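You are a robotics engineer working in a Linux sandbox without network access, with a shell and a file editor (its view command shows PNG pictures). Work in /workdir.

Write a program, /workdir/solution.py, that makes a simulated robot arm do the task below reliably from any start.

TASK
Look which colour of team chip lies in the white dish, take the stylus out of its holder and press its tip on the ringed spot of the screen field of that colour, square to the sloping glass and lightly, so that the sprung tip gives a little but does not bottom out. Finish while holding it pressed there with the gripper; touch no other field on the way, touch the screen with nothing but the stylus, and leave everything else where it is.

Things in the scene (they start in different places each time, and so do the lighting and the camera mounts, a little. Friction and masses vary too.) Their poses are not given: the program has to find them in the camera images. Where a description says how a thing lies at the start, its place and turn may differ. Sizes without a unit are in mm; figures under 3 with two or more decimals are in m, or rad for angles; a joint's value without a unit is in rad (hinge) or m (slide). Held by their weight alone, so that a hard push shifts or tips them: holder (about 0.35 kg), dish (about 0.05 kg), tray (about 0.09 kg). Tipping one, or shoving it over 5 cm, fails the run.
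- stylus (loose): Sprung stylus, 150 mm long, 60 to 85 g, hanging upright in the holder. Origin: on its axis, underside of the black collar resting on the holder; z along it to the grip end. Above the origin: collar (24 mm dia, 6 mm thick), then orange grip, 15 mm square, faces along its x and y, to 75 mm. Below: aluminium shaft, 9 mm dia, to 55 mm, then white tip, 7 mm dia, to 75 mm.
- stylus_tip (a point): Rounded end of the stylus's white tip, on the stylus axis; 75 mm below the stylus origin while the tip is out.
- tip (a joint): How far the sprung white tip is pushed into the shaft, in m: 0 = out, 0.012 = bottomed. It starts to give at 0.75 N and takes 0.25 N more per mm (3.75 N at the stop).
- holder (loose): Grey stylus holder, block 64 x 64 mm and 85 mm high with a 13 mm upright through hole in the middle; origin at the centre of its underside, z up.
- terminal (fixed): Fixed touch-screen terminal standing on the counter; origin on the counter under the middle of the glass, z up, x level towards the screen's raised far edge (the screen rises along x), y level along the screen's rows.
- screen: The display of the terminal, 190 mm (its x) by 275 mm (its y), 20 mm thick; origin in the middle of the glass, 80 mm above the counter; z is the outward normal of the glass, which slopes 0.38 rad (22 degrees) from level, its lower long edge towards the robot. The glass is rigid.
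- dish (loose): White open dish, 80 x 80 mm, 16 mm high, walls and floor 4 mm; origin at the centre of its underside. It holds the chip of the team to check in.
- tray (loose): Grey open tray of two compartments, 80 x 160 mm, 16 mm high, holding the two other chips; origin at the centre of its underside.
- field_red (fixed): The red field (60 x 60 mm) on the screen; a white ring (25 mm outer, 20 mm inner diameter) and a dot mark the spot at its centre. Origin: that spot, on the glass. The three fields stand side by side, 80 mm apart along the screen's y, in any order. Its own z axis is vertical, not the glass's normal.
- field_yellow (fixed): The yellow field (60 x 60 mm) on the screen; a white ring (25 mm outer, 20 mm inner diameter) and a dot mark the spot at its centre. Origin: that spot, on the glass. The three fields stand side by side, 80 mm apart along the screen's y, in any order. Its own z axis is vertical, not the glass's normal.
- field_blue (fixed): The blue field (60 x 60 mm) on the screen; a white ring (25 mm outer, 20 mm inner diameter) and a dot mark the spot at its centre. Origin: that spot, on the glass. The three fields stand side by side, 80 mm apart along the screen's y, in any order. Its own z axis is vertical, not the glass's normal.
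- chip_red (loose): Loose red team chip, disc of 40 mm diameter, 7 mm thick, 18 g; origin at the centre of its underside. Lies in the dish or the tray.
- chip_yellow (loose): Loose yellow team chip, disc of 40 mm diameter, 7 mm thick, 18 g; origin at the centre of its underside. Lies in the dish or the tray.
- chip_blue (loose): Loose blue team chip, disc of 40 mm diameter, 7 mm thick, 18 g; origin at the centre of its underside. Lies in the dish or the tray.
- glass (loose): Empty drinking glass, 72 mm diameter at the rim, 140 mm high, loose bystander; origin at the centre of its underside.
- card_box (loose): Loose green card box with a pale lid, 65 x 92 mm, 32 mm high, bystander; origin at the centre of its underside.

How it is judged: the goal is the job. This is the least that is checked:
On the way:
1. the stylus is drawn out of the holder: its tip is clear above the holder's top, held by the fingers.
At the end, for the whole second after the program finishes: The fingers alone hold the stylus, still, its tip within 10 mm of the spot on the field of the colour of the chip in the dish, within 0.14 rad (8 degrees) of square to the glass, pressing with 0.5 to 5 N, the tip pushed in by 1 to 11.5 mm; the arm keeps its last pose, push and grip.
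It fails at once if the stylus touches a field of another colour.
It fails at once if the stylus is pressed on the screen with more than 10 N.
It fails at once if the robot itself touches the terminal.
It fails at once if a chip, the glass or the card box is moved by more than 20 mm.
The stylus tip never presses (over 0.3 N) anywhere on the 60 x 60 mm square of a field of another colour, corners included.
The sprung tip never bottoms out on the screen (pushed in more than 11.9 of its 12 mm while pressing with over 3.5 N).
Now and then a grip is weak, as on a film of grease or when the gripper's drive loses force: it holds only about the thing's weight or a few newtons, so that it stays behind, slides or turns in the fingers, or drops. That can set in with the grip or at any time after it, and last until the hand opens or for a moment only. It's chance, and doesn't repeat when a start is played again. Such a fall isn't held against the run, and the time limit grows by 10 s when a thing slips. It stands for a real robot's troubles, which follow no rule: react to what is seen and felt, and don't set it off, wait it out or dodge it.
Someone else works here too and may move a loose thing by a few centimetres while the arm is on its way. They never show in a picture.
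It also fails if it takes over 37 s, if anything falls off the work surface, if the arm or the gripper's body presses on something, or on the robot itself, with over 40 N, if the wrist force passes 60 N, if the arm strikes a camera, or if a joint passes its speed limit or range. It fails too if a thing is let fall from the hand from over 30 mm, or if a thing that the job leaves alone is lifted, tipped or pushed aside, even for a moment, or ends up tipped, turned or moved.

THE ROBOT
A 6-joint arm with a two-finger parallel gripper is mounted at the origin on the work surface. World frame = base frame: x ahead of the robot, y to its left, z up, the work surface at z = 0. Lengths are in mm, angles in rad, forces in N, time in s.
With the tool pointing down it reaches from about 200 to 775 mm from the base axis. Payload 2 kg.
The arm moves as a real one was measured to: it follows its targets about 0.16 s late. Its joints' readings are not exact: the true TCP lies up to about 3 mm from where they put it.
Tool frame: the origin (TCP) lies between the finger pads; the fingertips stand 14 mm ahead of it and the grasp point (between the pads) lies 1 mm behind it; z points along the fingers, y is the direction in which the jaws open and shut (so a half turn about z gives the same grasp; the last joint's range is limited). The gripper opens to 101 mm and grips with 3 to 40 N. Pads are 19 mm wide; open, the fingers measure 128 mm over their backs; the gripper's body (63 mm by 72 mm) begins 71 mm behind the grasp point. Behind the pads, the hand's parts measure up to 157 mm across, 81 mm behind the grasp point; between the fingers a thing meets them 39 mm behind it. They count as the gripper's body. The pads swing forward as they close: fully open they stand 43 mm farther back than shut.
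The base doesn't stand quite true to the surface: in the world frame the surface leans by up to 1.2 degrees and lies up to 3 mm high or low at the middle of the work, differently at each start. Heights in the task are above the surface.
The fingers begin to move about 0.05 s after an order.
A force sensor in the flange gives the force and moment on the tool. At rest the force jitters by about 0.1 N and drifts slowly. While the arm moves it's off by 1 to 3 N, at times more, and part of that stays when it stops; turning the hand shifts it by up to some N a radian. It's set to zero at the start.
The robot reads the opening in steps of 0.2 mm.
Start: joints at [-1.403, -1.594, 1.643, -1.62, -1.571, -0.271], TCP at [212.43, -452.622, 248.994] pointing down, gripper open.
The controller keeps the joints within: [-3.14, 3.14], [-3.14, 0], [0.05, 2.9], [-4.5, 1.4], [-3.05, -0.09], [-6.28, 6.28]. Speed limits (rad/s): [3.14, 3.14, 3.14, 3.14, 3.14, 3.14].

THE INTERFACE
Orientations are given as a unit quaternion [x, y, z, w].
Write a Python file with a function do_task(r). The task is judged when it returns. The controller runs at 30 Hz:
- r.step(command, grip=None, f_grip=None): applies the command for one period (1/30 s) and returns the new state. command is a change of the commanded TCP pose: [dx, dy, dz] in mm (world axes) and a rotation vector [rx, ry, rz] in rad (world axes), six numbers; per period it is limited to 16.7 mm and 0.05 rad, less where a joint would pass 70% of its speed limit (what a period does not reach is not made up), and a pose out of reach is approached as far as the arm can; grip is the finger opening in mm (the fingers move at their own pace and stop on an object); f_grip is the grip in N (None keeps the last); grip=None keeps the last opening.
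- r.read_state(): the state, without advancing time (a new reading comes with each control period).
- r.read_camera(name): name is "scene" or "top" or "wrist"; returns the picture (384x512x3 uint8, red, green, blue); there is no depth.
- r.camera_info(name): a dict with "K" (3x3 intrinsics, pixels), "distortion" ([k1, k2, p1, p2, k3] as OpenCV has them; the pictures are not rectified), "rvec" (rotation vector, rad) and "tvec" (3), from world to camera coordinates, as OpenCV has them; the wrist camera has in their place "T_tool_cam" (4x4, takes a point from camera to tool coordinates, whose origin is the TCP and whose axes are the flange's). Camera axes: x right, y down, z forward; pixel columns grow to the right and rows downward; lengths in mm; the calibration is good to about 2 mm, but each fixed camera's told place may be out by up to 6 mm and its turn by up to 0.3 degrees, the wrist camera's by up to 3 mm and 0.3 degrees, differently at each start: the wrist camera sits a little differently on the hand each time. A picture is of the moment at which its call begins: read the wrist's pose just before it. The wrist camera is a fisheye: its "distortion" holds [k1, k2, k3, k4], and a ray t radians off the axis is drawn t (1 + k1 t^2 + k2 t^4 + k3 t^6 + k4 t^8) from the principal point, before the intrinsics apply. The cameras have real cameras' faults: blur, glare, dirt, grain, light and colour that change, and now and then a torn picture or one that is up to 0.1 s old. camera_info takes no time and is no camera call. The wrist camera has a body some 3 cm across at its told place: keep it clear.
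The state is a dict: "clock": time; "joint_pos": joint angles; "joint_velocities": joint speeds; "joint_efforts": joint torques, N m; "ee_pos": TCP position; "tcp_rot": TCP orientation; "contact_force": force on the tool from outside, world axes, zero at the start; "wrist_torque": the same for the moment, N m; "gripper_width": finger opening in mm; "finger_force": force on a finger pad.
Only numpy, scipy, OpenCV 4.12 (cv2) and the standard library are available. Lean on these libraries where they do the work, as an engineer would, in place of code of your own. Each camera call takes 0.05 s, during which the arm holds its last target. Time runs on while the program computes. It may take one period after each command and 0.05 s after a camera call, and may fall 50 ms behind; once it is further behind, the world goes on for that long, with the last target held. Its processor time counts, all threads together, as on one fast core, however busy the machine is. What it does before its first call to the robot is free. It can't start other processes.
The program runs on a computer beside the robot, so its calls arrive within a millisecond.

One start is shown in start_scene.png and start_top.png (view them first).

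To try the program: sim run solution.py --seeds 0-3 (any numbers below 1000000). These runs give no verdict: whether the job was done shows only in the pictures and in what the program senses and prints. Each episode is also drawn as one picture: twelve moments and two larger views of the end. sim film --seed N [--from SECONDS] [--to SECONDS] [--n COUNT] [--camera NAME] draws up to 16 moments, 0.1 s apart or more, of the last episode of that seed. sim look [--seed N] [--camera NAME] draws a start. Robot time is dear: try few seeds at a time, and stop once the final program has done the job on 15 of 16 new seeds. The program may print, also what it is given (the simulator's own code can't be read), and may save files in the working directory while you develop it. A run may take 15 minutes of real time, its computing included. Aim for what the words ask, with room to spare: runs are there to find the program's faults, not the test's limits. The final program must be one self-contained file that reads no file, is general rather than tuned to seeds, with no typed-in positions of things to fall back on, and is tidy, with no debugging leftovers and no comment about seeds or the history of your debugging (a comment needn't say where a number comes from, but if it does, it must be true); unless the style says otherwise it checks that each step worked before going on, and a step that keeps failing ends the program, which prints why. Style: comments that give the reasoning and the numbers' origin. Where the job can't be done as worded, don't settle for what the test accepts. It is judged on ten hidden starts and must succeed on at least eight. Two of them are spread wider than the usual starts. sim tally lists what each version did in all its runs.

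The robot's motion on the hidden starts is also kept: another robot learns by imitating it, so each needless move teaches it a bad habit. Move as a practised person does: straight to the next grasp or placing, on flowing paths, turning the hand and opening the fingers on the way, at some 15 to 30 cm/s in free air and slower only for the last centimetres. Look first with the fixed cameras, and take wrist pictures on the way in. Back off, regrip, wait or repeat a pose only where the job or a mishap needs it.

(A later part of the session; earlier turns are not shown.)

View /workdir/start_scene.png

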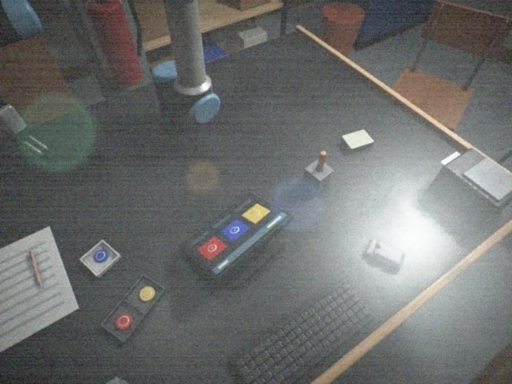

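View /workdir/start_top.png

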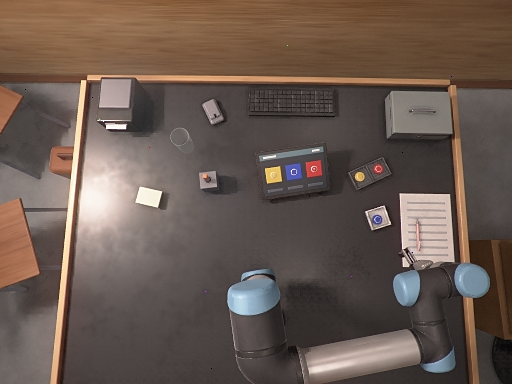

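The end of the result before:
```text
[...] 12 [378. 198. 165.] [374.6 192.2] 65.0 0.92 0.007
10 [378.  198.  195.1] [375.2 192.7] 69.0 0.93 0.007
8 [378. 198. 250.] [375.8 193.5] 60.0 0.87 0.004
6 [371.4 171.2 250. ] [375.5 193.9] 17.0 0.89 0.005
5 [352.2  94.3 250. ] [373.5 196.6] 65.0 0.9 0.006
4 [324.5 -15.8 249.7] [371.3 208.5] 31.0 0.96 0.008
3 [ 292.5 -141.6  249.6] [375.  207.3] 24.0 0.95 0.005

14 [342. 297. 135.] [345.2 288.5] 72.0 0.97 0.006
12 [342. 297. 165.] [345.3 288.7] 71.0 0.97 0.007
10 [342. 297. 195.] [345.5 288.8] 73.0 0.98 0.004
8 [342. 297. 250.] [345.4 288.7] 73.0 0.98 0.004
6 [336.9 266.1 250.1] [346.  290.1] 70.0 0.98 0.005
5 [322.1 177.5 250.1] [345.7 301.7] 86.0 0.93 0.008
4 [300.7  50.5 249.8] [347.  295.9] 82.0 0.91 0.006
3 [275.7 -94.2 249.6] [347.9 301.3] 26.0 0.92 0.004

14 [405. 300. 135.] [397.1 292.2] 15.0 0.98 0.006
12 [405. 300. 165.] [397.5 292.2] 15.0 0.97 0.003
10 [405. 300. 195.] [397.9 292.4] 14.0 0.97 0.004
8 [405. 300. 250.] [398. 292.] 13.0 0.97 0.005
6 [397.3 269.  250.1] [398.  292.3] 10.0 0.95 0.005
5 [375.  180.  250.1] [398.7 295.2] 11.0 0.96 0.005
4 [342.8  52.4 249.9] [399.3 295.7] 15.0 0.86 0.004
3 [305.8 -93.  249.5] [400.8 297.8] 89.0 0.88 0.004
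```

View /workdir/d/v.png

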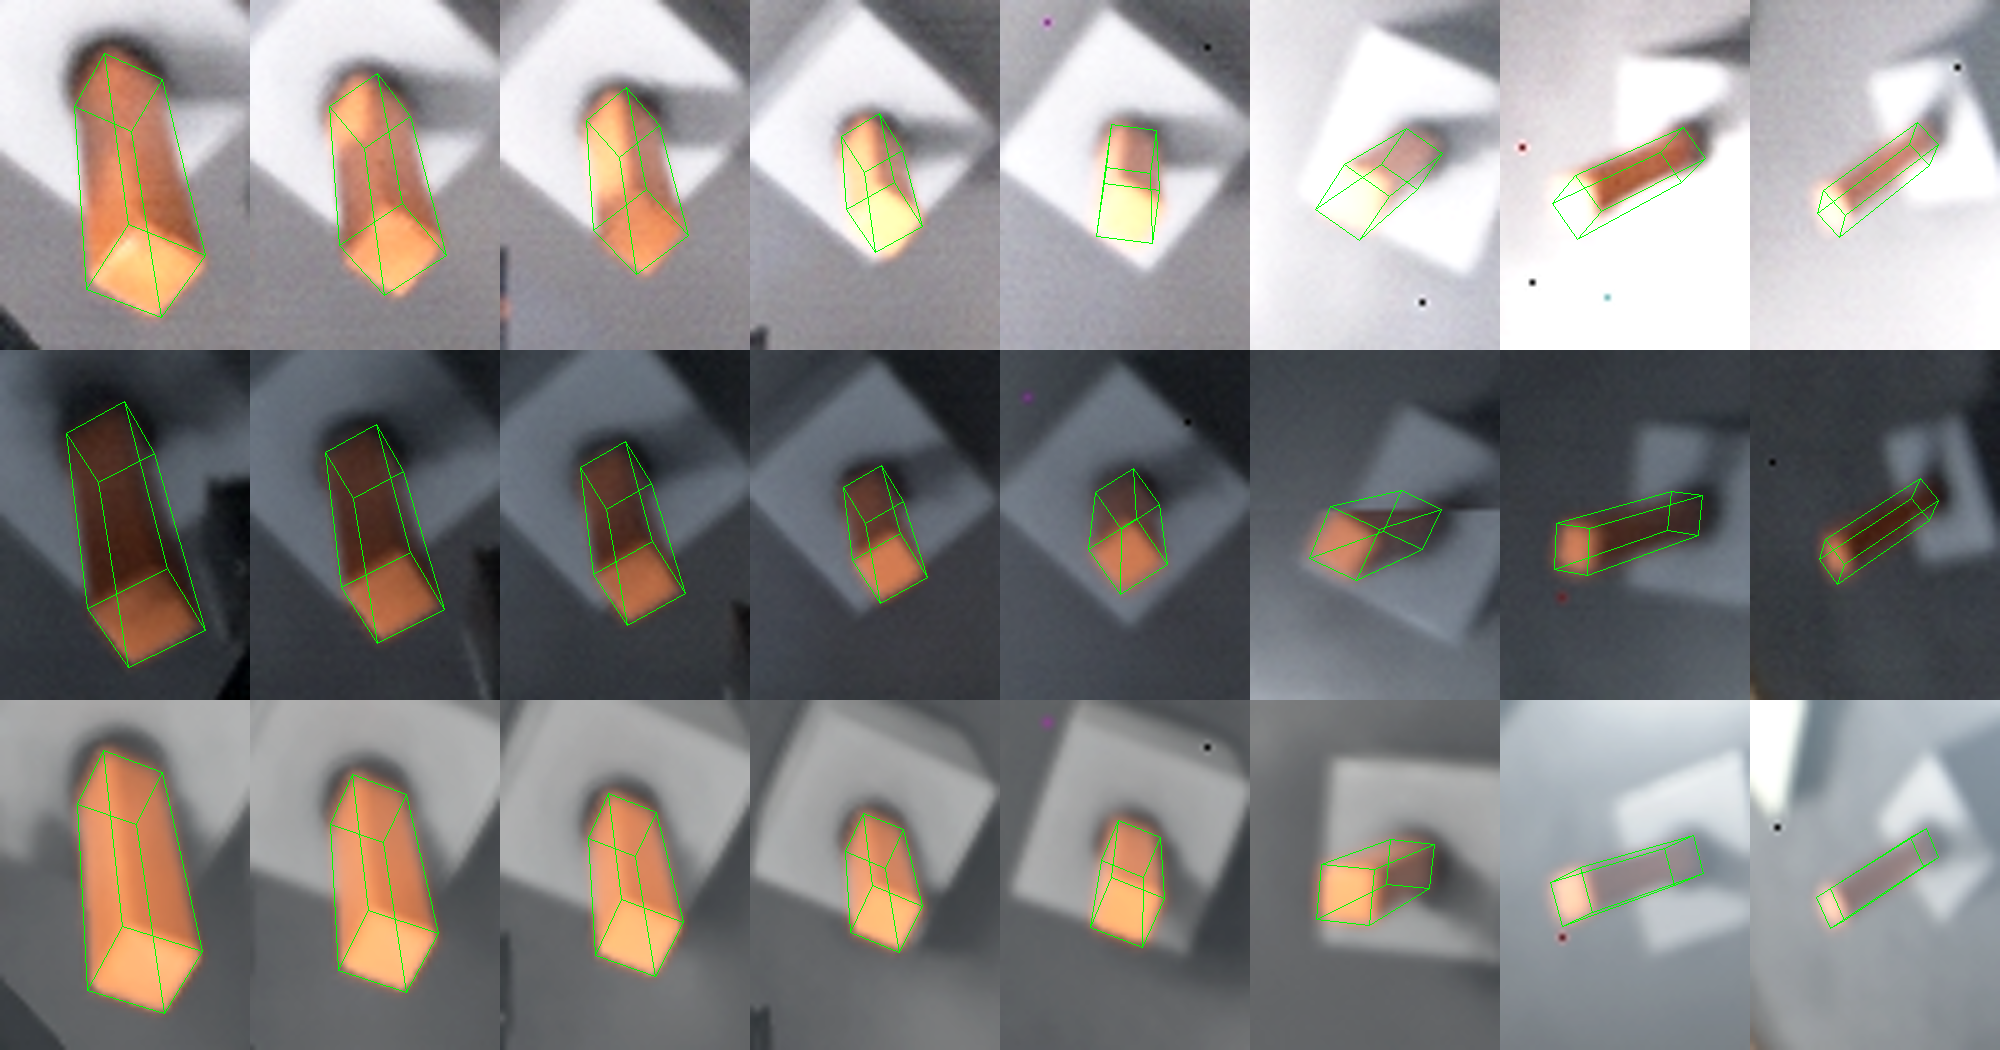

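```bash
cd /workdir; cat > a_vision.py <<'E'
"""Press the stylus on the screen field whose colour matches the chip in the dish.

The fixed cameras give the team and a first fix on the stylus and the screen.  Wrist pictures
taken on the way refine both and watch the stylus in the fingers, and the force sensor sets the
depth of the press.  Lengths are in mm, angles in rad, forces in N and times in s.
"""
import itertools
from collections import namedtuple

import cv2
import numpy as np
from scipy.optimize import least_squares
from scipy.spatial.transform import Rotation

cv2.setNumThreads(1)  # processor time counts for all threads together

# From the task description.
SLOPE = 0.38
GLASS_HEIGHT = 80.0
FIELD_PITCH, FIELD_SIZE = 80.0, 60.0
HOLDER_HEIGHT = 85.0
GRIP_SIDE, GRIP_LENGTH = 15.0, 69.0
STYLUS_LENGTH = 150.0
GRIP_END_HEIGHT = HOLDER_HEIGHT + 75.0
TIP_PRELOAD, TIP_RATE = 0.75, 0.25
CHIP_TOP = 11.0  # 4 mm floor and 7 mm chip
PERIOD, CAMERA_TIME = 1 / 30, 0.05
COLOURS = ("red", "yellow", "blue")

UP = np.array([0.0, 0.0, 1.0])


class Failure(Exception):
    """A step that cannot be made to work."""


def turn(axis, angle):
    return Rotation.from_euler(axis, angle).as_matrix()


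def wrap(angle, period):
    return (angle + period / 2) % period - period / 2


def unit(vector):
    return vector / np.linalg.norm(vector, axis=-1, keepdims=True)


# ---------------------------------------------------------------- pictures

class View:
    """A picture with the lens and the pose (world to camera) of the camera that took it."""

    def __init__(self, image, info, R, t, fisheye):
        self.image, self.R, self.t, self.fisheye = image, R, t, fisheye
        self.K, self.distortion = np.asarray(info["K"]), np.asarray(info["distortion"])
        self.centre = -R.T @ t

    @classmethod
    def fixed(cls, image, info):
        return cls(image, info, Rotation.from_rotvec(info["rvec"]).as_matrix(), np.asarray(info["tvec"]), False)

    @classmethod
    def wrist(cls, image, info, pos=np.zeros(3), rot=np.eye(3)):
        """Without a pose of the hand, the view's world is the tool frame."""
        mount = np.asarray(info["T_tool_cam"])
        R = (rot @ mount[:3, :3]).T
        return cls(image, info, R, -R @ (pos + rot @ mount[:3, 3]), True)

    def project(self, points):
        local = points.reshape(-1, 1, 3) @ self.R.T + self.t
        local[..., 2] = np.maximum(local[..., 2], 1.0)
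        project = cv2.fisheye.projectPoints if self.fisheye else cv2.projectPoints
        pixels = project(local, np.zeros(3), np.zeros(3), self.K, self.distortion)[0]
        return pixels.reshape(points.shape[:-1] + (2,))

    def rectify(self, origin, down, right, shape):
        """The picture on a plane: pixel (i, j) shows the point origin + i down + j right."""
        step = 6  # the mapping is smooth, so it is worked out on a coarse grid only
        i, j = ((np.arange(n // step + 3) - 0.5) * step - 0.5 for n in shape)
        grid = self.project(origin + i[:, None, None] * down + j[None, :, None] * right)
        grid = cv2.resize(grid.astype(np.float32), None, fx=step, fy=step)
        grid = grid[step:step + shape[0], step:step + shape[1]]
        return cv2.remap(self.image, grid, None, cv2.INTER_LINEAR)


# One picture of the wrist camera: in the world, in the world as of 0.1 s earlier, and in the tool frame.
Snapshot = namedtuple("Snapshot", "world earlier tool")


def balanced(image):
    """Take out the light's tint, going by the grey counter that fills most of every picture."""
    image = image.astype(np.float32)
    pixels = image[::8, ::8].reshape(-1, 3)
    pixels = pixels[(pixels.min(1) > 15) & (pixels.max(1) < 235)]
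    if len(pixels) < 20:
        return image
    gain = np.median(pixels.mean(1, keepdims=True) / pixels, axis=0).astype(np.float32)
    darkest = cv2.min(cv2.min(image[..., 0], image[..., 1]), image[..., 2])
    unburnt = np.clip((255 - darkest) / 40, 0, 1)  # burnt-out pixels are white whatever the tint
    return image * cv2.merge([1 + unburnt * (g - 1) for g in gain])


# Hue and its tolerance in degrees.  Overexposure pushes orange towards yellow.
HUES = {"red": (-2, 22), "orange": (24, 22), "yellow": (54, 24), "blue": (228, 30)}


def paint(image, colour):
    """How strongly each pixel shows the colour, in grey levels of chroma."""
    hue, saturation, value = cv2.split(cv2.cvtColor(cv2.GaussianBlur(image, (0, 0), 0.8), cv2.COLOR_RGB2HSV))
    middle, tolerance = HUES[colour]
    off = np.abs(hue - middle % 360)
    off = np.minimum(off, 360 - off) / tolerance
    return saturation * value * np.maximum(1 - off * off, 0)


CELL = 3.0  # about a pixel of the fixed cameras


class Plan:
    """A level grid of cells on which the cameras' pictures can be compared."""

    def __init__(self, low, high):
        self.shape = tuple(((np.array(high) - low) / CELL).astype(int))
        self.xy = low + CELL * np.stack(np.indices(self.shape), -1)

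    def picture(self, view, height):
        return view.rectify(np.append(self.xy[0, 0], height), *(CELL * np.eye(3)[:2]), self.shape)

    def peaks(self, score, count):
        score = cv2.GaussianBlur(score.astype(np.float32), (0, 0), 1.5)
        for _ in range(count):
            i, j = np.unravel_index(score.argmax(), score.shape)
            yield self.xy[i, j], float(score[i, j])
            cv2.circle(score, (int(j), int(i)), int(45 / CELL), 0, -1)


COUNTER = Plan((60, -690), (810, 690))  # what lies ahead of the robot within its reach


def disc(radius):
    n = int(radius / CELL)
    return (np.hypot(*np.mgrid[-n:n + 1, -n:n + 1]) * CELL <= radius).astype(np.uint8)


def blob(image, radius, inner, outer):
    """By how much a disc exceeds the ring around it; flares and tints cancel out."""
    ring = disc(outer)
    core, hole = (np.pad(d, (len(ring) - len(d)) // 2) for d in (disc(radius), disc(inner)))
    ring = ring - hole
    return np.maximum(cv2.filter2D(image, -1, core / core.sum() - ring / ring.sum()), 0)


def spread(score):
    """Allow for the 10 mm or so by which cameras disagree, without flattening the peaks."""
    return 0.8 * cv2.dilate(score, disc(10)) + 0.2 * score


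Sighting = namedtuple("Sighting", "origin direction sigma drift")


def sighting(snapshot, point):
    """The ray on which the wrist camera saw a point, and how far it can be trusted."""
    now, earlier = snapshot.world, snapshot.earlier
    drift = np.linalg.norm((now.R - earlier.R) @ point + now.t - earlier.t)  # the error of a stale picture
    ray = point - now.centre
    return Sighting(now.centre, unit(ray), np.hypot(0.004 * np.linalg.norm(ray), 0.3 * drift), drift)


def misses(sightings, points):
    """By how many standard deviations the rays pass the points."""
    origin, direction, sigma, _ = map(np.array, zip(*sightings))
    return (np.cross(points - origin, direction) / sigma[:, None]).ravel()


# ---------------------------------------------------------------- the screen and the team

class Screen:
    """Pose of the glass (x, y, z, yaw) and the place of each colour in the row of fields."""

    def __init__(self, pose, slots):
        self.first_fix, self.slots = pose, slots
        self.sightings, self.sighted_slots = [], []
        self._place(pose)

    def _place(self, pose):
        self.pose, self.centre, self.yaw = pose, pose[:3], pose[3]
        self.axes = turn("ZY", [self.yaw, -SLOPE])
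        self.normal = self.axes[:, 2]

    @classmethod
    def find(cls, views):
        """Three coloured patches in a row, 80 mm apart, on which the fixed cameras agree."""
        pictures = [COUNTER.picture(view, GLASS_HEIGHT) for view in views]
        candidates = [list(COUNTER.peaks(sum(np.sqrt(blob(paint(p, colour), 27, 42, 54)) for p in pictures), 4))
                      for colour in COLOURS]
        best, best_score = None, 0
        for trio in itertools.product(*candidates):
            points = np.array([xy for xy, _ in trio])
            order = np.argsort(points[:, 1])  # the screen faces the robot, so its row runs to the left
            a, b, c = points[order]
            error = np.hypot(np.linalg.norm(c - a) - 2 * FIELD_PITCH, np.linalg.norm(a + c - 2 * b))
            score = sum(strength for _, strength in trio) - 0.3 * error
            if error < 35 and score > best_score:
                pose = np.array([*points.mean(0), GLASS_HEIGHT, np.arctan2(a[0] - c[0], c[1] - a[1])])
                best, best_score = cls(pose, {COLOURS[k]: slot - 1 for slot, k in enumerate(order)}), score
        return best

    def spot(self, colour):
        return self.centre + self.slots[colour] * FIELD_PITCH * self.axes[:, 1]

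    def covers(self, xy, margin=0.0):
        """Whether points of the counter lie under the 190 x 275 mm display."""
        local = np.abs((xy - self.centre[:2]) @ turn("z", self.yaw)[:2, :2])
        return (local[..., 0] < 95 * np.cos(SLOPE) + margin) & (local[..., 1] < 137.5 + margin)

    def _field_centre(self, view, colour):
        """Midway between a field's edges, or None where glare or the hand hides one of them."""
        half, size = 52, int(FIELD_SIZE)  # cut out at 1 mm a pixel, 22 mm beyond the edges
        ex, ey = self.axes[:, 0], self.axes[:, 1]
        corner = self.spot(colour) - half * (ex + ey)
        field = paint(view.rectify(corner, ex, ey, (2 * half + 1,) * 2), colour)
        middle = []
        for image in (field, field.T):
            profile = np.percentile(image[:, half - 24:half + 25], 65, axis=1)  # sees past the ring and the stylus
            slope = np.gradient(cv2.GaussianBlur(profile[None], (0, 0), 1.5)[0])
            first = int(np.argmax(np.maximum(slope[:-size], 0) * np.maximum(-slope[size:], 0)))
            edges = []
            for at, sign in ((first, 1), (first + size, -1)):
                near = np.arange(max(at - 5, 0), min(at + 6, len(slope)))
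                rise = np.maximum(sign * slope[near], 0)
                if rise.sum() < max(12, 0.3 * profile.max()):
                    return None
                edges.append(np.average(near, weights=rise ** 2))
            if abs(edges[1] - edges[0] - FIELD_SIZE) > 4:
                return None
            middle.append(np.mean(edges))
        return corner + middle[0] * ex + middle[1] * ey

    def update(self, snapshot):
        """Refit the pose to all wrist pictures so far: glare hides different fields from different places."""
        count = len(self.sightings)
        for colour, slot in self.slots.items():
            centre = self._field_centre(snapshot.world, colour)
            if centre is not None:
                self.sightings.append(sighting(snapshot, centre))
                self.sighted_slots.append(slot)
        if len(self.sightings) == count:
            return

        def residuals(pose):
            row = FIELD_PITCH * np.array([-np.sin(pose[3]), np.cos(pose[3]), 0])
            return np.append(misses(self.sightings, pose[:3] + np.outer(self.sighted_slots, row)),
                             (pose - self.first_fix) / (7, 7, 5, 0.04))

        self._place(least_squares(residuals, self.pose, loss="soft_l1", x_scale=(1, 1, 1, 0.01), max_nfev=8).x)


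def find_team(views, screen):
    """The colour of the chip that has white around it, while the other two share the grey tray."""
    pictures = [COUNTER.picture(view, CHIP_TOP) for view in views]
    free = ~screen.covers(COUNTER.xy)
    places, whiteness = [], []
    for colour in COLOURS:
        scores = [blob(paint(picture, colour), 18, 27, 39) for picture in pictures]
        (xy, _), = COUNTER.peaks(sum(np.sqrt(spread(score)) for score in scores) * free, 1)
        near = np.abs(COUNTER.xy - xy).max(-1) < 50
        cells = COUNTER.xy[near]
        levels = []
        for picture, score in zip(pictures, scores):
            chip = cells[np.argmax(score[near] * (np.linalg.norm(cells - xy, axis=1) < 14))]
            distance = np.linalg.norm(cells - chip, axis=1)
            levels.append(np.median(picture[near][(distance > 23) & (distance < 34)].min(-1)))
        places.append(xy)
        whiteness.append(np.mean(levels))
    # Two chips in the tray's 80 mm compartments lie 45 to 120 mm apart.  That also holds when glare
    # has bleached the third chip away.
    for k in range(3):
        a, b = (j for j in range(3) if j != k)
        paired = 45 < np.linalg.norm(places[a] - places[b]) < 120
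        if paired and whiteness[k] > max(whiteness[a], whiteness[b]) + 15:
            return COLOURS[k]
    return None


# ---------------------------------------------------------------- the stylus

# The orange grip as a box, from the middle of its free end; the stylus's z axis points out of that end.
GRIP_CORNERS = np.array([[x * GRIP_SIDE / 2, y * GRIP_SIDE / 2, z] for z in (0, -GRIP_LENGTH)
                         for x, y in ((1, 1), (-1, 1), (-1, -1), (1, -1))])
GRIP_FACES = np.array([[0, 1, 2, 3], [1, 0, 4, 5], [2, 1, 5, 6], [3, 2, 6, 7], [0, 3, 7, 4], [7, 6, 5, 4]])


def fit_grip(view, pose, starts, spreads):
    """Fit a blurred drawing of the grip to the picture's red minus blue, in which grey things vanish.

    pose(q) gives the grip's end and axes.  The fit sets out from the best of the starts, and spreads
    says how far each parameter may stray.  Returns q and the share of the picture that it explains.
    """
    starts, spreads = np.array(starts, float), np.array(spreads, float)

    def corners(q):
        end, axes = pose(q)
        return view.project(end + GRIP_CORNERS @ axes.T).astype(np.float32)

    outline = cv2.convexHull(np.vstack([corners(q) for q in starts]).round().astype(np.int32))
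    mask = np.zeros(view.image.shape[:2], np.uint8)
    cv2.fillConvexPoly(mask, outline, 1)
    cv2.polylines(mask, [outline], True, 1, 11)
    v, u = np.nonzero(mask)
    seen = (view.image[v, u, 0] - view.image[v, u, 2]).astype(float)
    contrast = np.ptp(np.percentile(seen, [25, 95])) if len(seen) > 100 else 0
    if contrast < 10:
        return starts[0], 0.0
    seen /= contrast
    pixels = np.stack([u, v, np.ones_like(u)]).astype(np.float32)

    def error(q):
        start = corners(q)[GRIP_FACES]
        edge = np.roll(start, -1, 1) - start
        normal = edge[..., ::-1] * np.float32([1, -1]) / (np.linalg.norm(edge, axis=-1, keepdims=True) + 1e-6)
        lines = np.concatenate([normal, -(normal * start).sum(-1, keepdims=True)], -1)
        facing = np.einsum("fej,fj->f", normal, start.mean(1)) + lines[..., 2].sum(1) > 0
        depth = lines[facing] @ pixels
        inside = 0.5 + 0.5 * np.tanh(depth / 1.4)  # edges are blurred over a pixel or two
        faces = (inside[:, 0] + inside[:, 2] - 1).clip(0) * (inside[:, 1] + inside[:, 3] - 1).clip(0)
        # Each face has its own shade, which shadows may change along its length.
        along = (depth[:, 0] - depth[:, 2]) / (depth[:, 0] + depth[:, 2] + 3)
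        basis = np.vstack([faces, 0.1 * faces * along, pixels[2]]).astype(float)
        shades = np.linalg.solve(basis @ basis.T + 0.1 * np.eye(len(basis)), basis @ seen)
        shades[:len(faces)] = shades[:len(faces)].clip(0.1)
        return shades @ basis - seen

    q0 = min(starts, key=lambda q: np.sum(error(q) ** 2))
    fit = least_squares(lambda z: np.append(2 * error(q0 + (z - 1) * spreads), z - 1), np.ones(len(q0)),
                        diff_step=3e-3, max_nfev=10, xtol=2e-3, ftol=2e-3)
    return q0 + (fit.x - 1) * spreads, 1 - np.mean((fit.fun[:len(seen)] / 2) ** 2) / seen.var()


GOOD_FIT = 0.7  # a grip in plain view scores about 0.9


def upright_orange(plan, view, end_height):
    """Scores the places at which the view shows orange all the way up an upright grip."""
    layers = [blob(paint(plan.picture(view, end_height - below), "orange"), 7, 16, 27) + 0.5 for below in (10, 30, 50)]
    return np.cbrt(np.prod(layers, axis=0))


class Standing:
    """The stylus in its holder: where the grip ends and how its faces are turned."""

    def __init__(self, xy):
        self.end = np.append(xy, GRIP_END_HEIGHT)
        self.sightings, self.doubted = [], None
        self.turns = 0j  # weighted sum of exp(4i yaw): the square repeats every quarter turn

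    @classmethod
    def find(cls, views, screen):
        score = np.prod([spread(upright_orange(COUNTER, view, GRIP_END_HEIGHT)) for view in views], axis=0)
        reach = np.linalg.norm(COUNTER.xy, axis=-1)
        allowed = ~screen.covers(COUNTER.xy) & (reach > 200) & (reach < 800)
        (xy, strength), = COUNTER.peaks(score ** (1 / len(views)) * allowed, 1)
        DBG and print("stylus strength", round(strength))
        return cls(xy) if strength > 12 else None  # the stylus scores over 30, other things under 10

    @property
    def confirmed(self):
        return len(self.sightings) >= 2 and self.doubted is None

    def yaw_near(self, yaw):
        return yaw + wrap(np.angle(self.turns) / 4 - yaw, np.pi / 2) if self.turns else yaw

    def update(self, snapshot):
        """Take in a wrist picture.  Returns True when the stylus turns out to have been moved."""
        view, height = snapshot.world, self.end[2]

        def fit(xy):
            return fit_grip(view, lambda q: (np.append(q[:2], height), turn("z", q[2])),
                            [[*xy, yaw] for yaw in np.arange(6) * np.pi / 12], (10, 10, 1))

        q, quality = fit(self.end[:2])
        if quality < 0.85 or np.linalg.norm(q[:2] - self.end[:2]) > 3:
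            plan = Plan(self.end[:2] - 100, self.end[:2] + 100)
            (xy, _), = plan.peaks(upright_orange(plan, view, height), 1)
            q, quality = max((q, quality), fit(fit(xy)[0][:2]), key=lambda result: result[1])
        DBG and print("  see", view.centre.round(), q[:2].round(1), round(np.degrees(q[2]) % 90), round(quality, 2), self.end.round(1))
        if quality < GOOD_FIT:
            return False
        point = np.append(q[:2], height)
        new = sighting(snapshot, point)

        def agrees(place, last):
            return np.linalg.norm(point - place) < 7 + new.drift + last.drift

        moved = False
        if self.sightings and not agrees(self.end, self.sightings[-1]):
            # One odd picture may be torn; two that agree mean that someone has moved the holder.
            if self.doubted is None or not agrees(*self.doubted):
                self.doubted = point, new
                return False
            self.sightings, self.turns, moved = [self.doubted[1]], 0j, True
        self.doubted = None
        self.sightings.append(new)
        # The turn shows best from close by, in a sharp picture.
        self.turns += np.exp(4j * q[2]) / (np.linalg.norm(point - view.centre) ** 4 * max(1 - quality, 0.03))
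        # Rays from the side and from above fix the height too; the leaning counter leaves it open by 5 mm or so.
        self.end = least_squares(lambda p: np.append(misses(self.sightings, p), (p[2] - GRIP_END_HEIGHT) / 4),
                                 point, loss="cauchy", max_nfev=8).x
        return moved


class Held:
    """The stylus between the pads, in the tool frame.

    q = (x, y, depth, pitch, twist): its axis crosses the pads at (x, y, 0), its grip ends `depth`
    behind that point, and it is pitched about the jaws' axis and twisted about its own.
    """

    def __init__(self, q):
        self.q = np.array(q, float)

    @staticmethod
    def pose(q):
        axes = turn("YXZ", [q[3], np.pi, q[4]])
        return np.array([q[0], q[1], 0]) + q[2] * axes[:, 2], axes

    @property
    def depth(self):
        return self.q[2]

    @property
    def pointing(self):
        return -self.pose(self.q)[1][:, 2]

    @property
    def tip(self):
        return self.pose(self.q)[0] + STYLUS_LENGTH * self.pointing

    def settle(self, snapshot):
        """The jaws have centred the stylus: see where it sits, which also cancels the camera's own offset."""
        q, quality = fit_grip(snapshot.tool, self.pose, [self.q], (1.5, 4, 1.5, 0.005, 0.2))
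        DBG and print("  settle", self.q.round(2), q.round(2), round(quality, 2))
        if quality > GOOD_FIT:
            self.q = q

    def measure(self, snapshot):
        """Where the stylus sits now, or None if the picture does not tell."""
        spreads = (0.3, 1, 10, 0.2, 0.2)
        q, quality = fit_grip(snapshot.tool, self.pose, [self.q], spreads)
        if quality < 0.85 or self.differs(q):
            starts = [self.q + (0, 0, slide, pitch, 0) for slide in (-28, -20, -13, -6, 0, 7)
                      for pitch in (-0.25, 0, 0.25)]
            other = fit_grip(snapshot.tool, self.pose, starts, spreads)[0]
            other = fit_grip(snapshot.tool, self.pose, [other], spreads)
            if other[1] > quality + 0.02:
                q, quality = other
        DBG and print("  held", (q - self.q).round(2), round(quality, 2))
        return q if quality > GOOD_FIT else None

    def differs(self, q):
        """Whether a measurement shows a slip, rather than the fit's scatter."""
        return abs(q[2] - self.q[2]) > 3.5 or abs(q[3] - self.q[3]) > 0.06
E
cat > b_motion.py <<'E'


# ---------------------------------------------------------------- the arm

FREE_SPEED = 270.0
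TURN_SPEED = 0.8
LAG = 0.16  # the arm follows its targets this late


class Stroke:
    """A shift and a turn of the hand that speeds up and slows down smoothly."""

    def __init__(self, start, shift, rotvec, speed, ramps):
        self.start, self.shift, self.rotvec, self.ramps = start, shift, rotvec, ramps
        self.span = max(np.linalg.norm(shift) / speed, np.linalg.norm(rotvec) / TURN_SPEED, sum(ramps) / 2)
        self.end = start + self.span + sum(ramps) / 2

    def share(self, time):
        def run(t, ramp):  # distance covered by a speed that rises to 1 as a smoothstep
            u = np.clip(t / ramp, 0, 1)
            return ramp * (u ** 3 - u ** 4 / 2) + max(t - ramp, 0)

        up, down = self.ramps
        return (run(time - self.start, up) - run(time - self.end + down, down)) / self.span


class Arm:
    """Moves by overlapping strokes, so that corners and corrections blend into one flowing path."""

    def __init__(self, robot):
        self.robot = robot
        self.info = {name: robot.camera_info(name) for name in ("top", "scene", "wrist")}
        self.states = [robot.read_state()]
        self.target_pos, self.target_rot = self.pos, self.rot  # as last commanded
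        self.time, self.opening, self.grip_force, self.owed = 0.0, None, None, 0.0
        self.stop()

    @staticmethod
    def pose_in(state):
        return np.array(state["ee_pos"]), Rotation.from_quat(state["tcp_rot"]).as_matrix()

    @property
    def state(self):
        return self.states[-1]

    @property
    def pos(self):
        return self.pose_in(self.state)[0]

    @property
    def rot(self):
        return self.pose_in(self.state)[1]

    @property
    def remaining(self):
        """Time until the last stroke has been commanded."""
        return max([stroke.end - self.time for stroke in self.strokes], default=0.0)

    def stop(self):
        self.strokes = []
        self.base_pos = self.goal_pos = self.target_pos
        self.base_rot = self.goal_rot = self.target_rot

    def go(self, pos, rot=None, speed=FREE_SPEED, ramps=(0.45, 0.45), delay=0.0):
        """Add the stroke that takes the goal to this pose."""
        rot = self.goal_rot if rot is None else rot
        rotvec = Rotation.from_matrix(rot @ self.goal_rot.T).as_rotvec()
        self.strokes.append(Stroke(self.time + delay, pos - self.goal_pos, rotvec, speed, ramps))
        self.goal_pos, self.goal_rot = pos, rot

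    def steer(self, pos, rot):
        """Correct the goal on the way, unless the change is too small to matter."""
        if Rotation.from_matrix(rot @ self.goal_rot.T).magnitude() < 0.01:
            rot = self.goal_rot
            if np.linalg.norm(pos - self.goal_pos) < 0.6:
                return
        self.go(pos, rot, speed=100, ramps=(0.22, 0.22))

    def tick(self, count=1):
        for _ in range(count):
            self.time += PERIOD + self.owed
            self.owed = 0.0
            pos, rot = self.base_pos, self.base_rot
            for stroke in self.strokes:
                share = stroke.share(self.time)
                pos = pos + share * stroke.shift
                rot = cv2.Rodrigues(share * stroke.rotvec)[0] @ rot
            # Stay inside the controller's limits for a period, so that it drops nothing.
            shift, rotvec = pos - self.target_pos, Rotation.from_matrix(rot @ self.target_rot.T).as_rotvec()
            scale = 1 / max(1, np.linalg.norm(shift) / 16.5, np.linalg.norm(rotvec) / 0.045)
            self.states.append(self.robot.step(scale * np.append(shift, rotvec), self.opening, self.grip_force))
            self.target_pos = self.target_pos + scale * shift
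            self.target_rot = cv2.Rodrigues(scale * rotvec)[0] @ self.target_rot
            if scale == 1 and self.remaining <= 0:
                self.stop()

    def finish(self):
        while self.strokes:
            self.tick()
        self.tick(round(LAG / PERIOD))

    def snap(self):
        """A wrist picture.  The steps before and after it are longer, to bridge the camera's pause."""
        self.owed += CAMERA_TIME / 2
        self.tick()
        self.owed = CAMERA_TIME / 2
        state = self.robot.read_state()
        image, info = balanced(self.robot.read_camera("wrist")), self.info["wrist"]
        earlier = min(self.states[-5:], key=lambda s: abs(state["clock"] - 0.1 - s["clock"]))
        return Snapshot(View.wrist(image, info, *self.pose_in(state)),
                        View.wrist(image, info, *self.pose_in(earlier)), View.wrist(image, info))

    def fixed_views(self):
        """The mean of two pictures from each fixed camera, against the grain."""
        return [View.fixed(balanced(np.mean([self.robot.read_camera(name) for _ in range(2)], axis=0, dtype=np.float32)),
                           self.info[name]) for name in ("top", "scene")]
E
cat > c_task.py <<'E'


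# ---------------------------------------------------------------- the job

GRIP_DEPTH = 27.0  # of the grip's end behind the TCP; it would meet the hand at 40
HOVER = 85.0  # above the grasp, which puts the fingertips over 40 mm above the stylus
OPENING = 42.0  # 10 mm of play around the grip's diagonal, yet slim beside the neighbours
GRIP_FORCE = 30.0
CARRY_HEIGHT = 160.0  # of the tip; the drinking glass is the tallest thing, at 140 mm
PRESS_DEPTH = 5.5  # near the middle of the 1 to 11.5 mm allowed
PRESS_SPEED = 20.0
PRESS_START = 18.0  # gap at which the slow approach begins


class Slip(Exception):
    """The stylus has left the fingers or will not stay put in them."""


def pointing_down(yaw):
    return turn("ZX", [yaw, np.pi])


class Job:
    def __init__(self, robot):
        self.arm = Arm(robot)
        self.screen = self.team = self.stylus = self.held = None

    def survey(self):
        for _ in range(4):
            views = self.arm.fixed_views()
            self.screen = self.screen or Screen.find(views)
            if self.screen:
                self.stylus = self.stylus or Standing.find(views, self.screen)
                self.team = self.team or find_team(views + [self.arm.snap().world], self.screen)
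            if self.stylus and self.team:
                return
        missing = "screen" if not self.screen else "stylus" if not self.stylus else "chip in the dish"
        raise Failure(f"the cameras do not show the {missing}")

    def reach(self):
        arm, stylus = self.arm, self.stylus
        yaw, height = self.screen.yaw, HOVER

        def grasp():
            return stylus.end + (height - GRIP_DEPTH) * UP, pointing_down(yaw)

        arm.opening = OPENING
        arm.go(*grasp(), ramps=(0.5, 0.9))
        deadline = arm.time + arm.remaining + 5
        while np.linalg.norm(arm.pos[:2] - stylus.end[:2]) > 260:
            arm.tick()
        while height or arm.remaining > 0.15:
            if arm.time > deadline:
                raise Failure("the wrist camera does not show the stylus in its holder")
            snapshot = arm.snap()
            moved = stylus.update(snapshot)
            if moved and not height:
                height = HOVER
            gap = np.linalg.norm(arm.target_pos[:2] - stylus.end[:2])
            if gap < 110 and stylus.confirmed:
                yaw = stylus.yaw_near(yaw)
            arm.steer(*grasp())
            if height and stylus.confirmed and gap < 40:
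                height = 0.0
                arm.go(*grasp(), speed=140, ramps=(0.45, 0.75))
            arm.tick(3)
        arm.finish()

    def grip(self):
        arm = self.arm
        end = arm.rot.T @ (self.stylus.end - arm.pos)
        self.held = Held([end[0], 0, -end[2], 0, 0])
        arm.opening, arm.grip_force = 0.0, GRIP_FORCE
        self.screen.update(arm.snap())
        for _ in range(30):
            arm.tick()
            widths = [s["gripper_width"] for s in arm.states[-3:]]
            if np.ptp(widths) < 0.3 and widths[-1] < OPENING - 10:
                break
        print("grip", arm.state["clock"], arm.state["gripper_width"], arm.state["finger_force"])
        snapshot = arm.snap()
        self.held.settle(snapshot)
        self.screen.update(snapshot)

    def press_pose(self, gap):
        down = self.carry_rot @ self.held.pointing
        rot = Rotation.align_vectors(-self.screen.normal, down)[0].as_matrix() @ self.carry_rot
        return self.screen.spot(self.team) + gap * self.screen.normal - rot @ self.held.tip, rot

    def watch(self):
        snapshot = self.arm.snap()
        s = self.arm.state
        DBG and print("%.2f z %.0f w %.1f f %.1f" % (s["clock"], s["ee_pos"][2], s["gripper_width"], s["finger_force"]), self.screen.spot(self.team).round(1), len(self.screen.sightings), end="")
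        q = self.held.measure(snapshot)
        if q is not None and self.held.differs(q):
            print("SLIP")
            self.held.q = q
        if s["gripper_width"] < 8:
            self.arm.stop(); self.arm.tick(10); self.arm.snap(); self.arm.fixed_views()
            raise Failure("lost")
        self.screen.update(snapshot)

    def carry(self):
        arm = self.arm
        self.carry_rot = arm.goal_rot
        arm.go(arm.goal_pos + (CARRY_HEIGHT - 10) * UP, speed=200, ramps=(0.6, 0.6))
        while (arm.pos + arm.rot @ self.held.tip)[2] < self.stylus.end[2] - 75 - 10:
            arm.tick(3)
            self.watch()
        gap = (CARRY_HEIGHT - GLASS_HEIGHT) / np.cos(SLOPE)
        arm.go(*self.press_pose(gap), ramps=(0.6, 0.7))
        while arm.remaining > 0.55:
            arm.tick(3)
            self.watch()
        arm.go(*self.press_pose(PRESS_START), speed=120, ramps=(0.5, 0.6))
        while arm.remaining > 0.3:
            arm.tick(3)
            self.watch()
            arm.steer(*self.press_pose(PRESS_START))

    def press(self):
        arm = self.arm
        normal = self.screen.normal
        pos, rot = self.press_pose(0)
        arm.go(pos - 18 * normal, rot, speed=PRESS_SPEED, ramps=(0.3, 0.1))
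        depths, forces = [], []
        while arm.strokes:
            arm.tick()
            depth = (pos - arm.pos) @ normal
            if depth > -PRESS_START - 2:
                depths.append(depth)
                forces.append(arm.state["contact_force"] @ normal)
            if len(depths) > 8 and np.mean(forces[-3:]) - np.median(forces[:-3]) > 1.0:
                break
        arm.stop()
        for _ in range(10):
            arm.tick()
            depths.append((pos - arm.pos) @ normal)
            forces.append(arm.state["contact_force"] @ normal)
        print(np.round(depths, 1), np.round(forces, 1), sep="\n")
        self.watch()


def do_task(r):
    job = Job(r)
    try:
        job.survey()
        print(job.team, job.screen.spot(job.team), job.stylus.end)
        job.reach()
        job.grip()
        job.carry()
        job.press()
    except Failure as failure:
        print(f"Stopped: {failure}.")
E
cat > mk.sh <<'E'
(cat a_vision.py b_motion.py c_task.py; echo "DBG=1;TAG='$1';np.set_printoptions(suppress=True,linewidth=250)"; cat $2 logwrap.py) > run.py
E
sh mk.sh a; sim run run.py --seeds 0-2
```

```text
seed 0: ran (12.4 s, 0.07 s of it while the program computed)
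  peaks (forces smoothed over 0.04 s; joint_speed as a share of its limit): {'wrist_N': 3.32, 'joint_speed': 0.34}
  printed:
    stylus strength 37
    yellow [609.42669408 -95.74924013  80.        ] [378. 198. 160.]
      see [406. -79. 389.] [374.4 202.3] 25 0.96 [378. 198. 160.]
      see [420. -26. 387.] [374.1 199.6] 31 0.96 [374.4 202.3 160. ]
      see [433.  29. 385.] [374.5 208.7] 29 0.94 [374.3 200.7 160. ]
      see [444.  83. 383.] [375.7 207.4] 27 0.93 [374.4 203.9 159.8]
      see [454. 123. 381.] [373.2 199.4] 39 0.9 [374.6 205.7 159.6]
      see [458. 145. 379.] [373.4 195.4] 78 0.91 [374.5 202.7 160.2]
      see [458. 152. 374.] [374.5 197.4] 70 0.93 [374.5 199.1 161.1]
      see [453. 145. 357.] [373.8 196.1] 75 0.92 [374.6 197.8 161.4]
      see [448. 136. 334.] [373.5 197.2] 70 0.91 [374.5 197.2 161.5]
      see [449. 137. 313.] [373.1 197.4] 69 0.92 [374.3 197.2 161.6]
      see [456. 147. 301.] [373.4 196.4] 77 0.92 [374.2 197.1 161.8]
      see [463. 160. 296.] [372.3 196.1] 82 0.91 [374.1 196.7 162.2]
      see [467. 174. 295.] [375.1 194.4] 85 0.96 [375.5 195.1 166.3]
      see [469. 182. 297.] [376.6 194.2] 85 0.95 [376.8 194.2 168.6]
      see [471. 187. 300.] [376.9 194.5] 84 0.95 [376.8 194.2 168.8]
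      see [472. 192. 301.] [376.5 194.4] 87 0.96 [376.6 194.3 168.4]
      see [473. 194. 302.] [376.6 194.6] 87 0.96 [376.5 194.4 168.2]
      see [472. 196. 301.] [376.3 194.7] 88 0.96 [376.2 194.4 167.8]
      see [472. 197. 301.] [376.4 194.7] 89 0.95 [376.1 194.5 167.6]
    grip 6.4167 14.301 26.05011284351349
      settle [-0.09  0.   26.81  0.    0.  ] [ 0.13  0.27 24.88 -0.    0.01] 0.95
    6.63 z 141 w 14.3 f 25.8 [609.4 -95.7  80. ] 0  held [ 0.03 -0.07  0.38 -0.03 -0.  ] 0.95
    6.82 z 145 w 14.3 f 25.8 [609.4 -95.7  80. ] 0  held [ 0.01 -0.07  0.43 -0.03 -0.  ] 0.96
    7.00 z 161 w 14.3 f 25.8 [609.4 -95.7  80. ] 0  held [ 0.02 -0.06  0.22 -0.03  0.  ] 0.95
    7.18 z 192 w 14.3 f 25.8 [609.4 -95.7  80. ] 0  held [ 0.04 -0.1   0.34 -0.03  0.  ] 0.95
    7.37 z 227 w 14.3 f 25.8 [609.4 -95.7  80. ] 0  held [ 0.03 -0.1   0.24 -0.03  0.  ] 0.95
    7.55 z 261 w 14.3 f 25.8 [609.4 -95.7  80. ] 0  held [ 0.08 -0.08  0.19 -0.03  0.01] 0.95
    7.73 z 282 w 14.3 f 25.8 [609.4 -95.7  80. ] 0  held [ 0.04 -0.09  0.19 -0.03  0.01] 0.95
    7.92 z 288 w 14.3 f 25.8 [609.4 -95.7  80. ] 0  held [ 0.06 -0.11  0.49 -0.03 -0.  ] 0.95
    8.10 z 287 w 14.3 f 25.8 [609.4 -95.7  80. ] 0  held [ 0.06 -0.05  0.27 -0.03  0.  ] 0.96
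    8.28 z 285 w 14.3 f 25.8 [609.4 -95.7  80. ] 0  held [ 0.01 -0.08 -0.05 -0.02  0.01] 0.96
    8.47 z 283 w 14.3 f 25.8 [609.4 -95.7  80. ] 0  held [ 0.03 -0.17 -0.28 -0.03  0.02] 0.95
    8.65 z 280 w 14.3 f 25.8 [609.4 -95.7  80. ] 0  held [ 0.08 -0.16 -0.7  -0.03 -0.01] 0.96
    8.83 z 278 w 14.3 f 25.8 [609.4 -95.7  80. ] 0  held [ 0.06 -0.07 -0.98 -0.03 -0.01] 0.96
    9.02 z 274 w 14.3 f 25.9 [ 612.6 -103.3   80.2] 1  held [ 0.06 -0.09 -1.02 -0.03 -0.01] 0.97
    9.20 z 261 w 14.3 f 25.9 [ 612.6 -103.3   80.2] 1  held [-0.04  0.   -1.09 -0.03 -0.01] 0.97
    9.38 z 243 w 14.3 f 25.9 [ 612.6 -103.3   80.2] 1  held [-0.07  0.03 -1.17 -0.04 -0.  ] 0.95
    9.57 z 226 w 14.3 f 25.9 [ 612.6 -103.3   80.2] 1  held [-0.1   0.03 -1.29 -0.03 -0.  ] 0.92
    [-19.3 -18.6 -18.  -17.3 -16.7 -16.1 -15.5 -14.8 -14.2 -13.5 -12.9 -12.2 -11.5 -10.9 -10.2  -9.5  -8.9  -8.2  -7.5  -6.9  -6.2  -5.6  -4.9  -4.2  -3.6  -2.9  -2.3  -1.6  -1.   -0.4  -0.1   0.2   0.4   0.5   0.6   0.7   0.7]
    [-1.2 -0.4 -0.8 -0.4 -0.4 -0.6 -0.7 -0.8 -0.8 -1.  -0.9 -1.  -0.9 -0.5 -1.1 -0.9 -1.  -0.8 -0.4 -1.1 -0.9 -0.9 -0.7 -0.6  0.3  0.6  0.7  1.5  1.2  1.2  1.1  1.2  1.8  1.2  1.2  1.1  1.1]
    11.05 z 196 w 14.3 f 26.1 [ 612.6 -103.3   80.2] 1  held [-0.15  0.08 -1.66 -0.03  0.01] 0.86
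    log /workdir/d/ra_1053_5180.pkl end 11.1
seed 1: ran (11.91 s, 0.06 s of it while the program computed)
  peaks (forces smoothed over 0.04 s; joint_speed as a share of its limit): {'wrist_N': 2.83, 'joint_speed': 0.35}
  printed:
    stylus strength 32
    red [573.   0.  80.] [342. 300. 160.]
      see [397.  54. 388.] [348.1 294.5] 20 0.95 [342. 300. 160.]
      see [405. 111. 386.] [347.9 293.4] 85 0.98 [348.1 294.5 160. ]
      see [415. 166. 384.] [347.5 292.9] 81 0.98 [348.  293.8 160. ]
      see [425. 219. 382.] [347.1 292.1] 78 0.97 [347.8 293.4 160.1]
      see [432. 261. 381.] [349.1 300. ] 75 0.98 [347.7 292.8 160.2]
      see [439. 283. 379.] [346.7 291.6] 77 0.99 [347.8 295.1 159.6]
      see [442. 289. 373.] [347.1 291.6] 78 0.99 [347.7 293.2 160.2]
      see [443. 291. 356.] [347.1 291.6] 78 0.99 [347.6 292.3 160.6]
      see [444. 289. 333.] [347.1 291.6] 78 0.99 [347.5 292.  160.7]
      see [443. 288. 313.] [347.  291.7] 77 0.98 [347.5 292.  160.8]
      see [443. 288. 300.] [346.8 291.7] 78 0.98 [347.5 291.9 160.9]
    grip 5.275 14.301 26.16110533475876
      settle [-0.03  0.   27.24  0.    0.  ] [-0.91 -2.27 26.33 -0.   -0.03] 0.98
    5.49 z 134 w 14.3 f 25.8 [570.1  -4.   83.1] 4  held [-0.09 -0.02  0.08 -0.01 -0.  ] 0.98
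    5.67 z 138 w 14.3 f 25.8 [569.8  -3.5  83.6] 6  held [-0.09 -0.03  0.13 -0.01  0.  ] 0.98
    5.86 z 155 w 14.3 f 25.9 [569.7  -3.2  83.9] 8  held [-0.08 -0.01 -0.15  0.    0.01] 0.98
    6.04 z 185 w 14.3 f 25.9 [569.7  -3.3  83.9] 10  held [-0.1  -0.09 -0.02 -0.    0.01] 0.98
    6.22 z 221 w 14.3 f 25.9 [569.8  -3.5  83.8] 12  held [-0.09 -0.13 -0.18  0.    0.02] 0.98
    6.41 z 254 w 14.3 f 25.9 [569.9  -3.7  83.6] 15  held [-0.08 -0.18  0.15 -0.01  0.02] 0.97
    6.59 z 275 w 14.3 f 25.9 [570.1  -4.1  83.3] 18  held [-0.11 -0.17  0.1  -0.    0.01] 0.97
    6.78 z 282 w 14.3 f 25.9 [570.4  -4.8  82.7] 21  held [-0.1  -0.19  0.59 -0.02  0.  ] 0.98
    6.96 z 283 w 14.3 f 25.9 [570.7  -5.3  82.3] 24  held [-0.1  -0.1   0.36 -0.01 -0.01] 0.98
    7.14 z 282 w 14.3 f 25.9 [571.4  -6.6  81.2] 27  held [-0.11 -0.12  0.32 -0.02 -0.02] 0.98
    7.33 z 281 w 14.3 f 25.8 [572.2  -8.1  80. ] 30  held [-0.1  -0.17  0.33 -0.02 -0.01] 0.98
    7.51 z 280 w 14.3 f 25.8 [572.1  -8.   80.1] 33  held [-0.1  -0.21  0.47 -0.02 -0.01] 0.98
    7.69 z 280 w 14.3 f 25.8 [572.   -7.7  80.3] 36  held [-0.11 -0.19  0.29 -0.01  0.01] 0.97
    7.88 z 279 w 14.3 f 25.9 [571.9  -7.5  80.6] 39  held [-0.13 -0.21 -0.13  0.    0.  ] 0.97
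    8.06 z 275 w 14.3 f 25.9 [571.7  -7.1  80.9] 42  held [-0.11 -0.26 -0.04  0.    0.01] 0.96
    8.24 z 263 w 14.3 f 25.9 [571.5  -6.5  81.4] 45  held [-0.11 -0.25 -0.09  0.    0.02] 0.96
    8.43 z 245 w 14.3 f 25.9 [571.3  -6.   81.9] 48  held [-0.14 -0.26 -0.2   0.01  0.02] 0.95
    8.61 z 228 w 14.3 f 25.9 [571.2  -5.8  82. ] 51  held [-0.13 -0.31 -0.33  0.01  0.01] 0.85
    [-19.7 -18.8 -18.  -17.4 -16.7 -16.  -15.3 -14.7 -14.  -13.3 -12.7 -12.  -11.3 -10.7 -10.   -9.3  -8.7  -8.   -7.3  -6.7  -6.   -5.3  -4.7  -4.   -3.3  -2.7  -2.   -1.3  -0.7  -0.    0.7   1.3   2.    2.7   3.3   4.    4.7   5.3   6.    6.6   7.3
       7.9   8.6   9.1   9.5   9.8  10.   10.1  10.2  10.2  10.3]
    [ 0.8  0.4  0.4  0.2 -0.1 -0.1 -0.1  0.   0.7  0.8  0.8  0.4  0.6  0.3  0.7  0.5  0.1  0.1 -0.2 -0.1  0.3  0.6  0.7  1.   0.8  0.4  0.4  1.   1.1  0.7  0.4  0.3  0.4  0.2 -0.2  0.2  0.3  0.1  1.6  1.8  1.6  1.5  1.7  1.6  2.1  2.   2.   2.3  2.2
      2.2  2.4]
    10.56 z 187 w 14.3 f 26.1 [571.2  -5.6  82.1] 54  held [-0.29 -0.3  -0.26 -0.01  0.03] 0.57
    log /workdir/d/ra_3288_5143.pkl end 10.6083
seed 2: ran (12.22 s, 0.07 s of it while the program computed)
  peaks (forces smoothed over 0.04 s; joint_speed as a share of its limit): {'wrist_N': 3.94, 'joint_speed': 0.29}
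  printed:
    stylus strength 54
    yellow [ 543.59715    -197.61140001   80.        ] [405. 300. 160.]
      see [433.  22. 388.] [399.6 305.4] 9 0.96 [405. 300. 160.]
      see [447.  75. 386.] [399.5 296.3] 11 0.96 [399.6 305.4 160. ]
      see [459. 129. 384.] [399.  296.3] 14 0.97 [399.5 299.7 160.1]
      see [469. 183. 383.] [399.  304.3] 8 0.95 [399.4 297.9 160.2]
      see [480. 232. 381.] [397.9 295.3] 12 0.98 [399.2 300.7 160. ]
      see [488. 280. 379.] [397.5 294.3] 14 0.99 [399.1 297.7 160.5]
      see [491. 313. 374.] [397.8 293.9] 15 0.99 [398.9 295.9 161.2]
      see [489. 328. 357.] [398.2 294.1] 17 0.99 [398.7 294.7 162.1]
      see [488. 330. 334.] [398.4 294.2] 18 0.99 [398.7 294.5 162.3]
      see [488. 331. 314.] [401.7 295.5] 17 0.98 [398.7 294.4 162.4]
      see [487. 332. 301.] [397.8 294. ] 18 0.99 [398.8 294.6 161.8]
      see [486. 333. 296.] [398.5 294.4] 18 0.99 [398.8 294.5 162.4]
    grip 5.5 14.301 25.867563189356133
      settle [-0.02  0.   27.28  0.    0.  ] [-1.06  0.12 24.57 -0.    0.04] 0.96
    5.72 z 136 w 14.3 f 25.8 [ 534.5 -202.    81. ] 4  held [-0.07 -0.01 -0.27 -0.02 -0.  ] 0.97
    5.90 z 140 w 14.3 f 25.9 [ 534.8 -202.9   80.6] 6  held [-0.08 -0.01 -0.31 -0.02 -0.01] 0.97
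    6.08 z 156 w 14.3 f 25.9 [ 534.9 -203.7   80.4] 7  held [-0.05 -0.01 -0.14 -0.02 -0.01] 0.97
    6.27 z 186 w 14.3 f 25.9 [ 534.5 -204.1   80. ] 10  held [-0.1  -0.02 -0.17 -0.02 -0.01] 0.97
    6.45 z 222 w 14.3 f 25.9 [ 534.6 -205.1   79.6] 12  held [-0.11 -0.06  0.12 -0.02 -0.02] 0.97
    6.63 z 255 w 14.3 f 25.9 [ 534.6 -205.4   79.5] 15  held [-0.18 -0.07  0.09 -0.02 -0.02] 0.97
    6.82 z 277 w 14.3 f 25.9 [ 534.9 -207.8   78.3] 18  held [-0.1  -0.08  0.32 -0.02 -0.02] 0.97
    7.00 z 284 w 14.3 f 25.9 [ 534.8 -207.5   78.4] 21  held [-0.05 -0.1   0.36 -0.02 -0.02] 0.97
    7.18 z 284 w 14.3 f 25.9 [ 534.7 -207.4   78.5] 24  held [-0.11 -0.07  0.25 -0.02 -0.01] 0.97
    7.37 z 283 w 14.3 f 25.9 [ 534.9 -209.2   77.6] 27  held [-0.11 -0.07  0.22 -0.02 -0.02] 0.98
    7.55 z 282 w 14.3 f 25.9 [ 535.  -209.2   77.6] 29  held [-0.13 -0.14  0.14 -0.02 -0.03] 0.98
    7.73 z 281 w 14.3 f 25.9 [ 534.9 -208.3   78.1] 32  held [-0.11 -0.15  0.39 -0.02 -0.04] 0.98
    7.92 z 280 w 14.3 f 25.9 [ 534.8 -207.4   78.6] 35  held [-0.14 -0.13  0.38 -0.02 -0.04] 0.98
    8.10 z 279 w 14.3 f 25.9 [ 534.7 -206.6   79. ] 38  held [-0.13 -0.17  0.32 -0.01 -0.04] 0.98
    8.28 z 278 w 14.3 f 25.9 [ 535.  -208.2   78.1] 41  held [-0.08 -0.15  0.54 -0.01 -0.04] 0.98
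    8.47 z 277 w 14.3 f 25.9 [ 534.9 -207.1   78.8] 44  held [-0.17 -0.16  0.55 -0.01 -0.05] 0.98
    8.65 z 277 w 14.3 f 25.9 [ 534.8 -206.2   79.3] 47  held [-0.15 -0.12  0.58 -0.01 -0.04] 0.97
    8.83 z 273 w 14.3 f 25.9 [ 534.8 -205.3   79.8] 50  held [-0.13  0.08  1.8  -0.   -0.01] 0.9
    9.02 z 261 w 14.3 f 25.9 [ 535.  -204.8   80.2] 53  held [-0.17  0.38  6.6   0.06  0.05] 0.92
    SLIP
    9.20 z 243 w 14.3 f 25.9 [ 535.  -204.    80.7] 56  held [0.02 0.13 5.53 0.08 0.01] 0.9
    SLIP
    9.38 z 224 w 14.3 f 25.9 [ 535.1 -203.7   80.8] 59  held [ 0.03 -0.42  0.84  0.   -0.05] 0.81
    [-19.1 -18.1 -17.3 -16.5 -15.7 -15.  -14.3 -13.7 -12.9 -12.3 -11.6 -10.9 -10.2  -9.6  -8.9  -8.2  -7.6  -6.9  -6.2  -5.6  -4.9  -4.2  -3.6  -2.9  -2.3  -1.6  -1.   -0.5  -0.1   0.2   0.4   0.5   0.6   0.7   0.7]
    [-0.4 -0.7 -0.5 -0.4 -0.5 -0.4 -0.6 -0.8 -0.   0.2  0.6  0.1 -0.8 -0.6 -0.4 -0.2 -0.1 -0.6 -0.8 -0.6 -0.2 -0.1  0.7  0.7  1.1  1.   0.9  1.4  0.7  1.2  1.4  1.6  1.6  2.   1.7]
    10.87 z 185 w 14.3 f 26.2 [ 535.1 -203.7   80.8] 62  held [ 0.02  0.03  0.02 -0.01  0.02] 0.8
    log /workdir/d/ra_31_5209.pkl end 10.9167
seed 0 drawn, picture: /workdir/pics/film_18_0.png
seed 1 drawn, picture: /workdir/pics/film_18_1.png
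seed 2 drawn, picture: /workdir/pics/film_18_2.png
3 run
```

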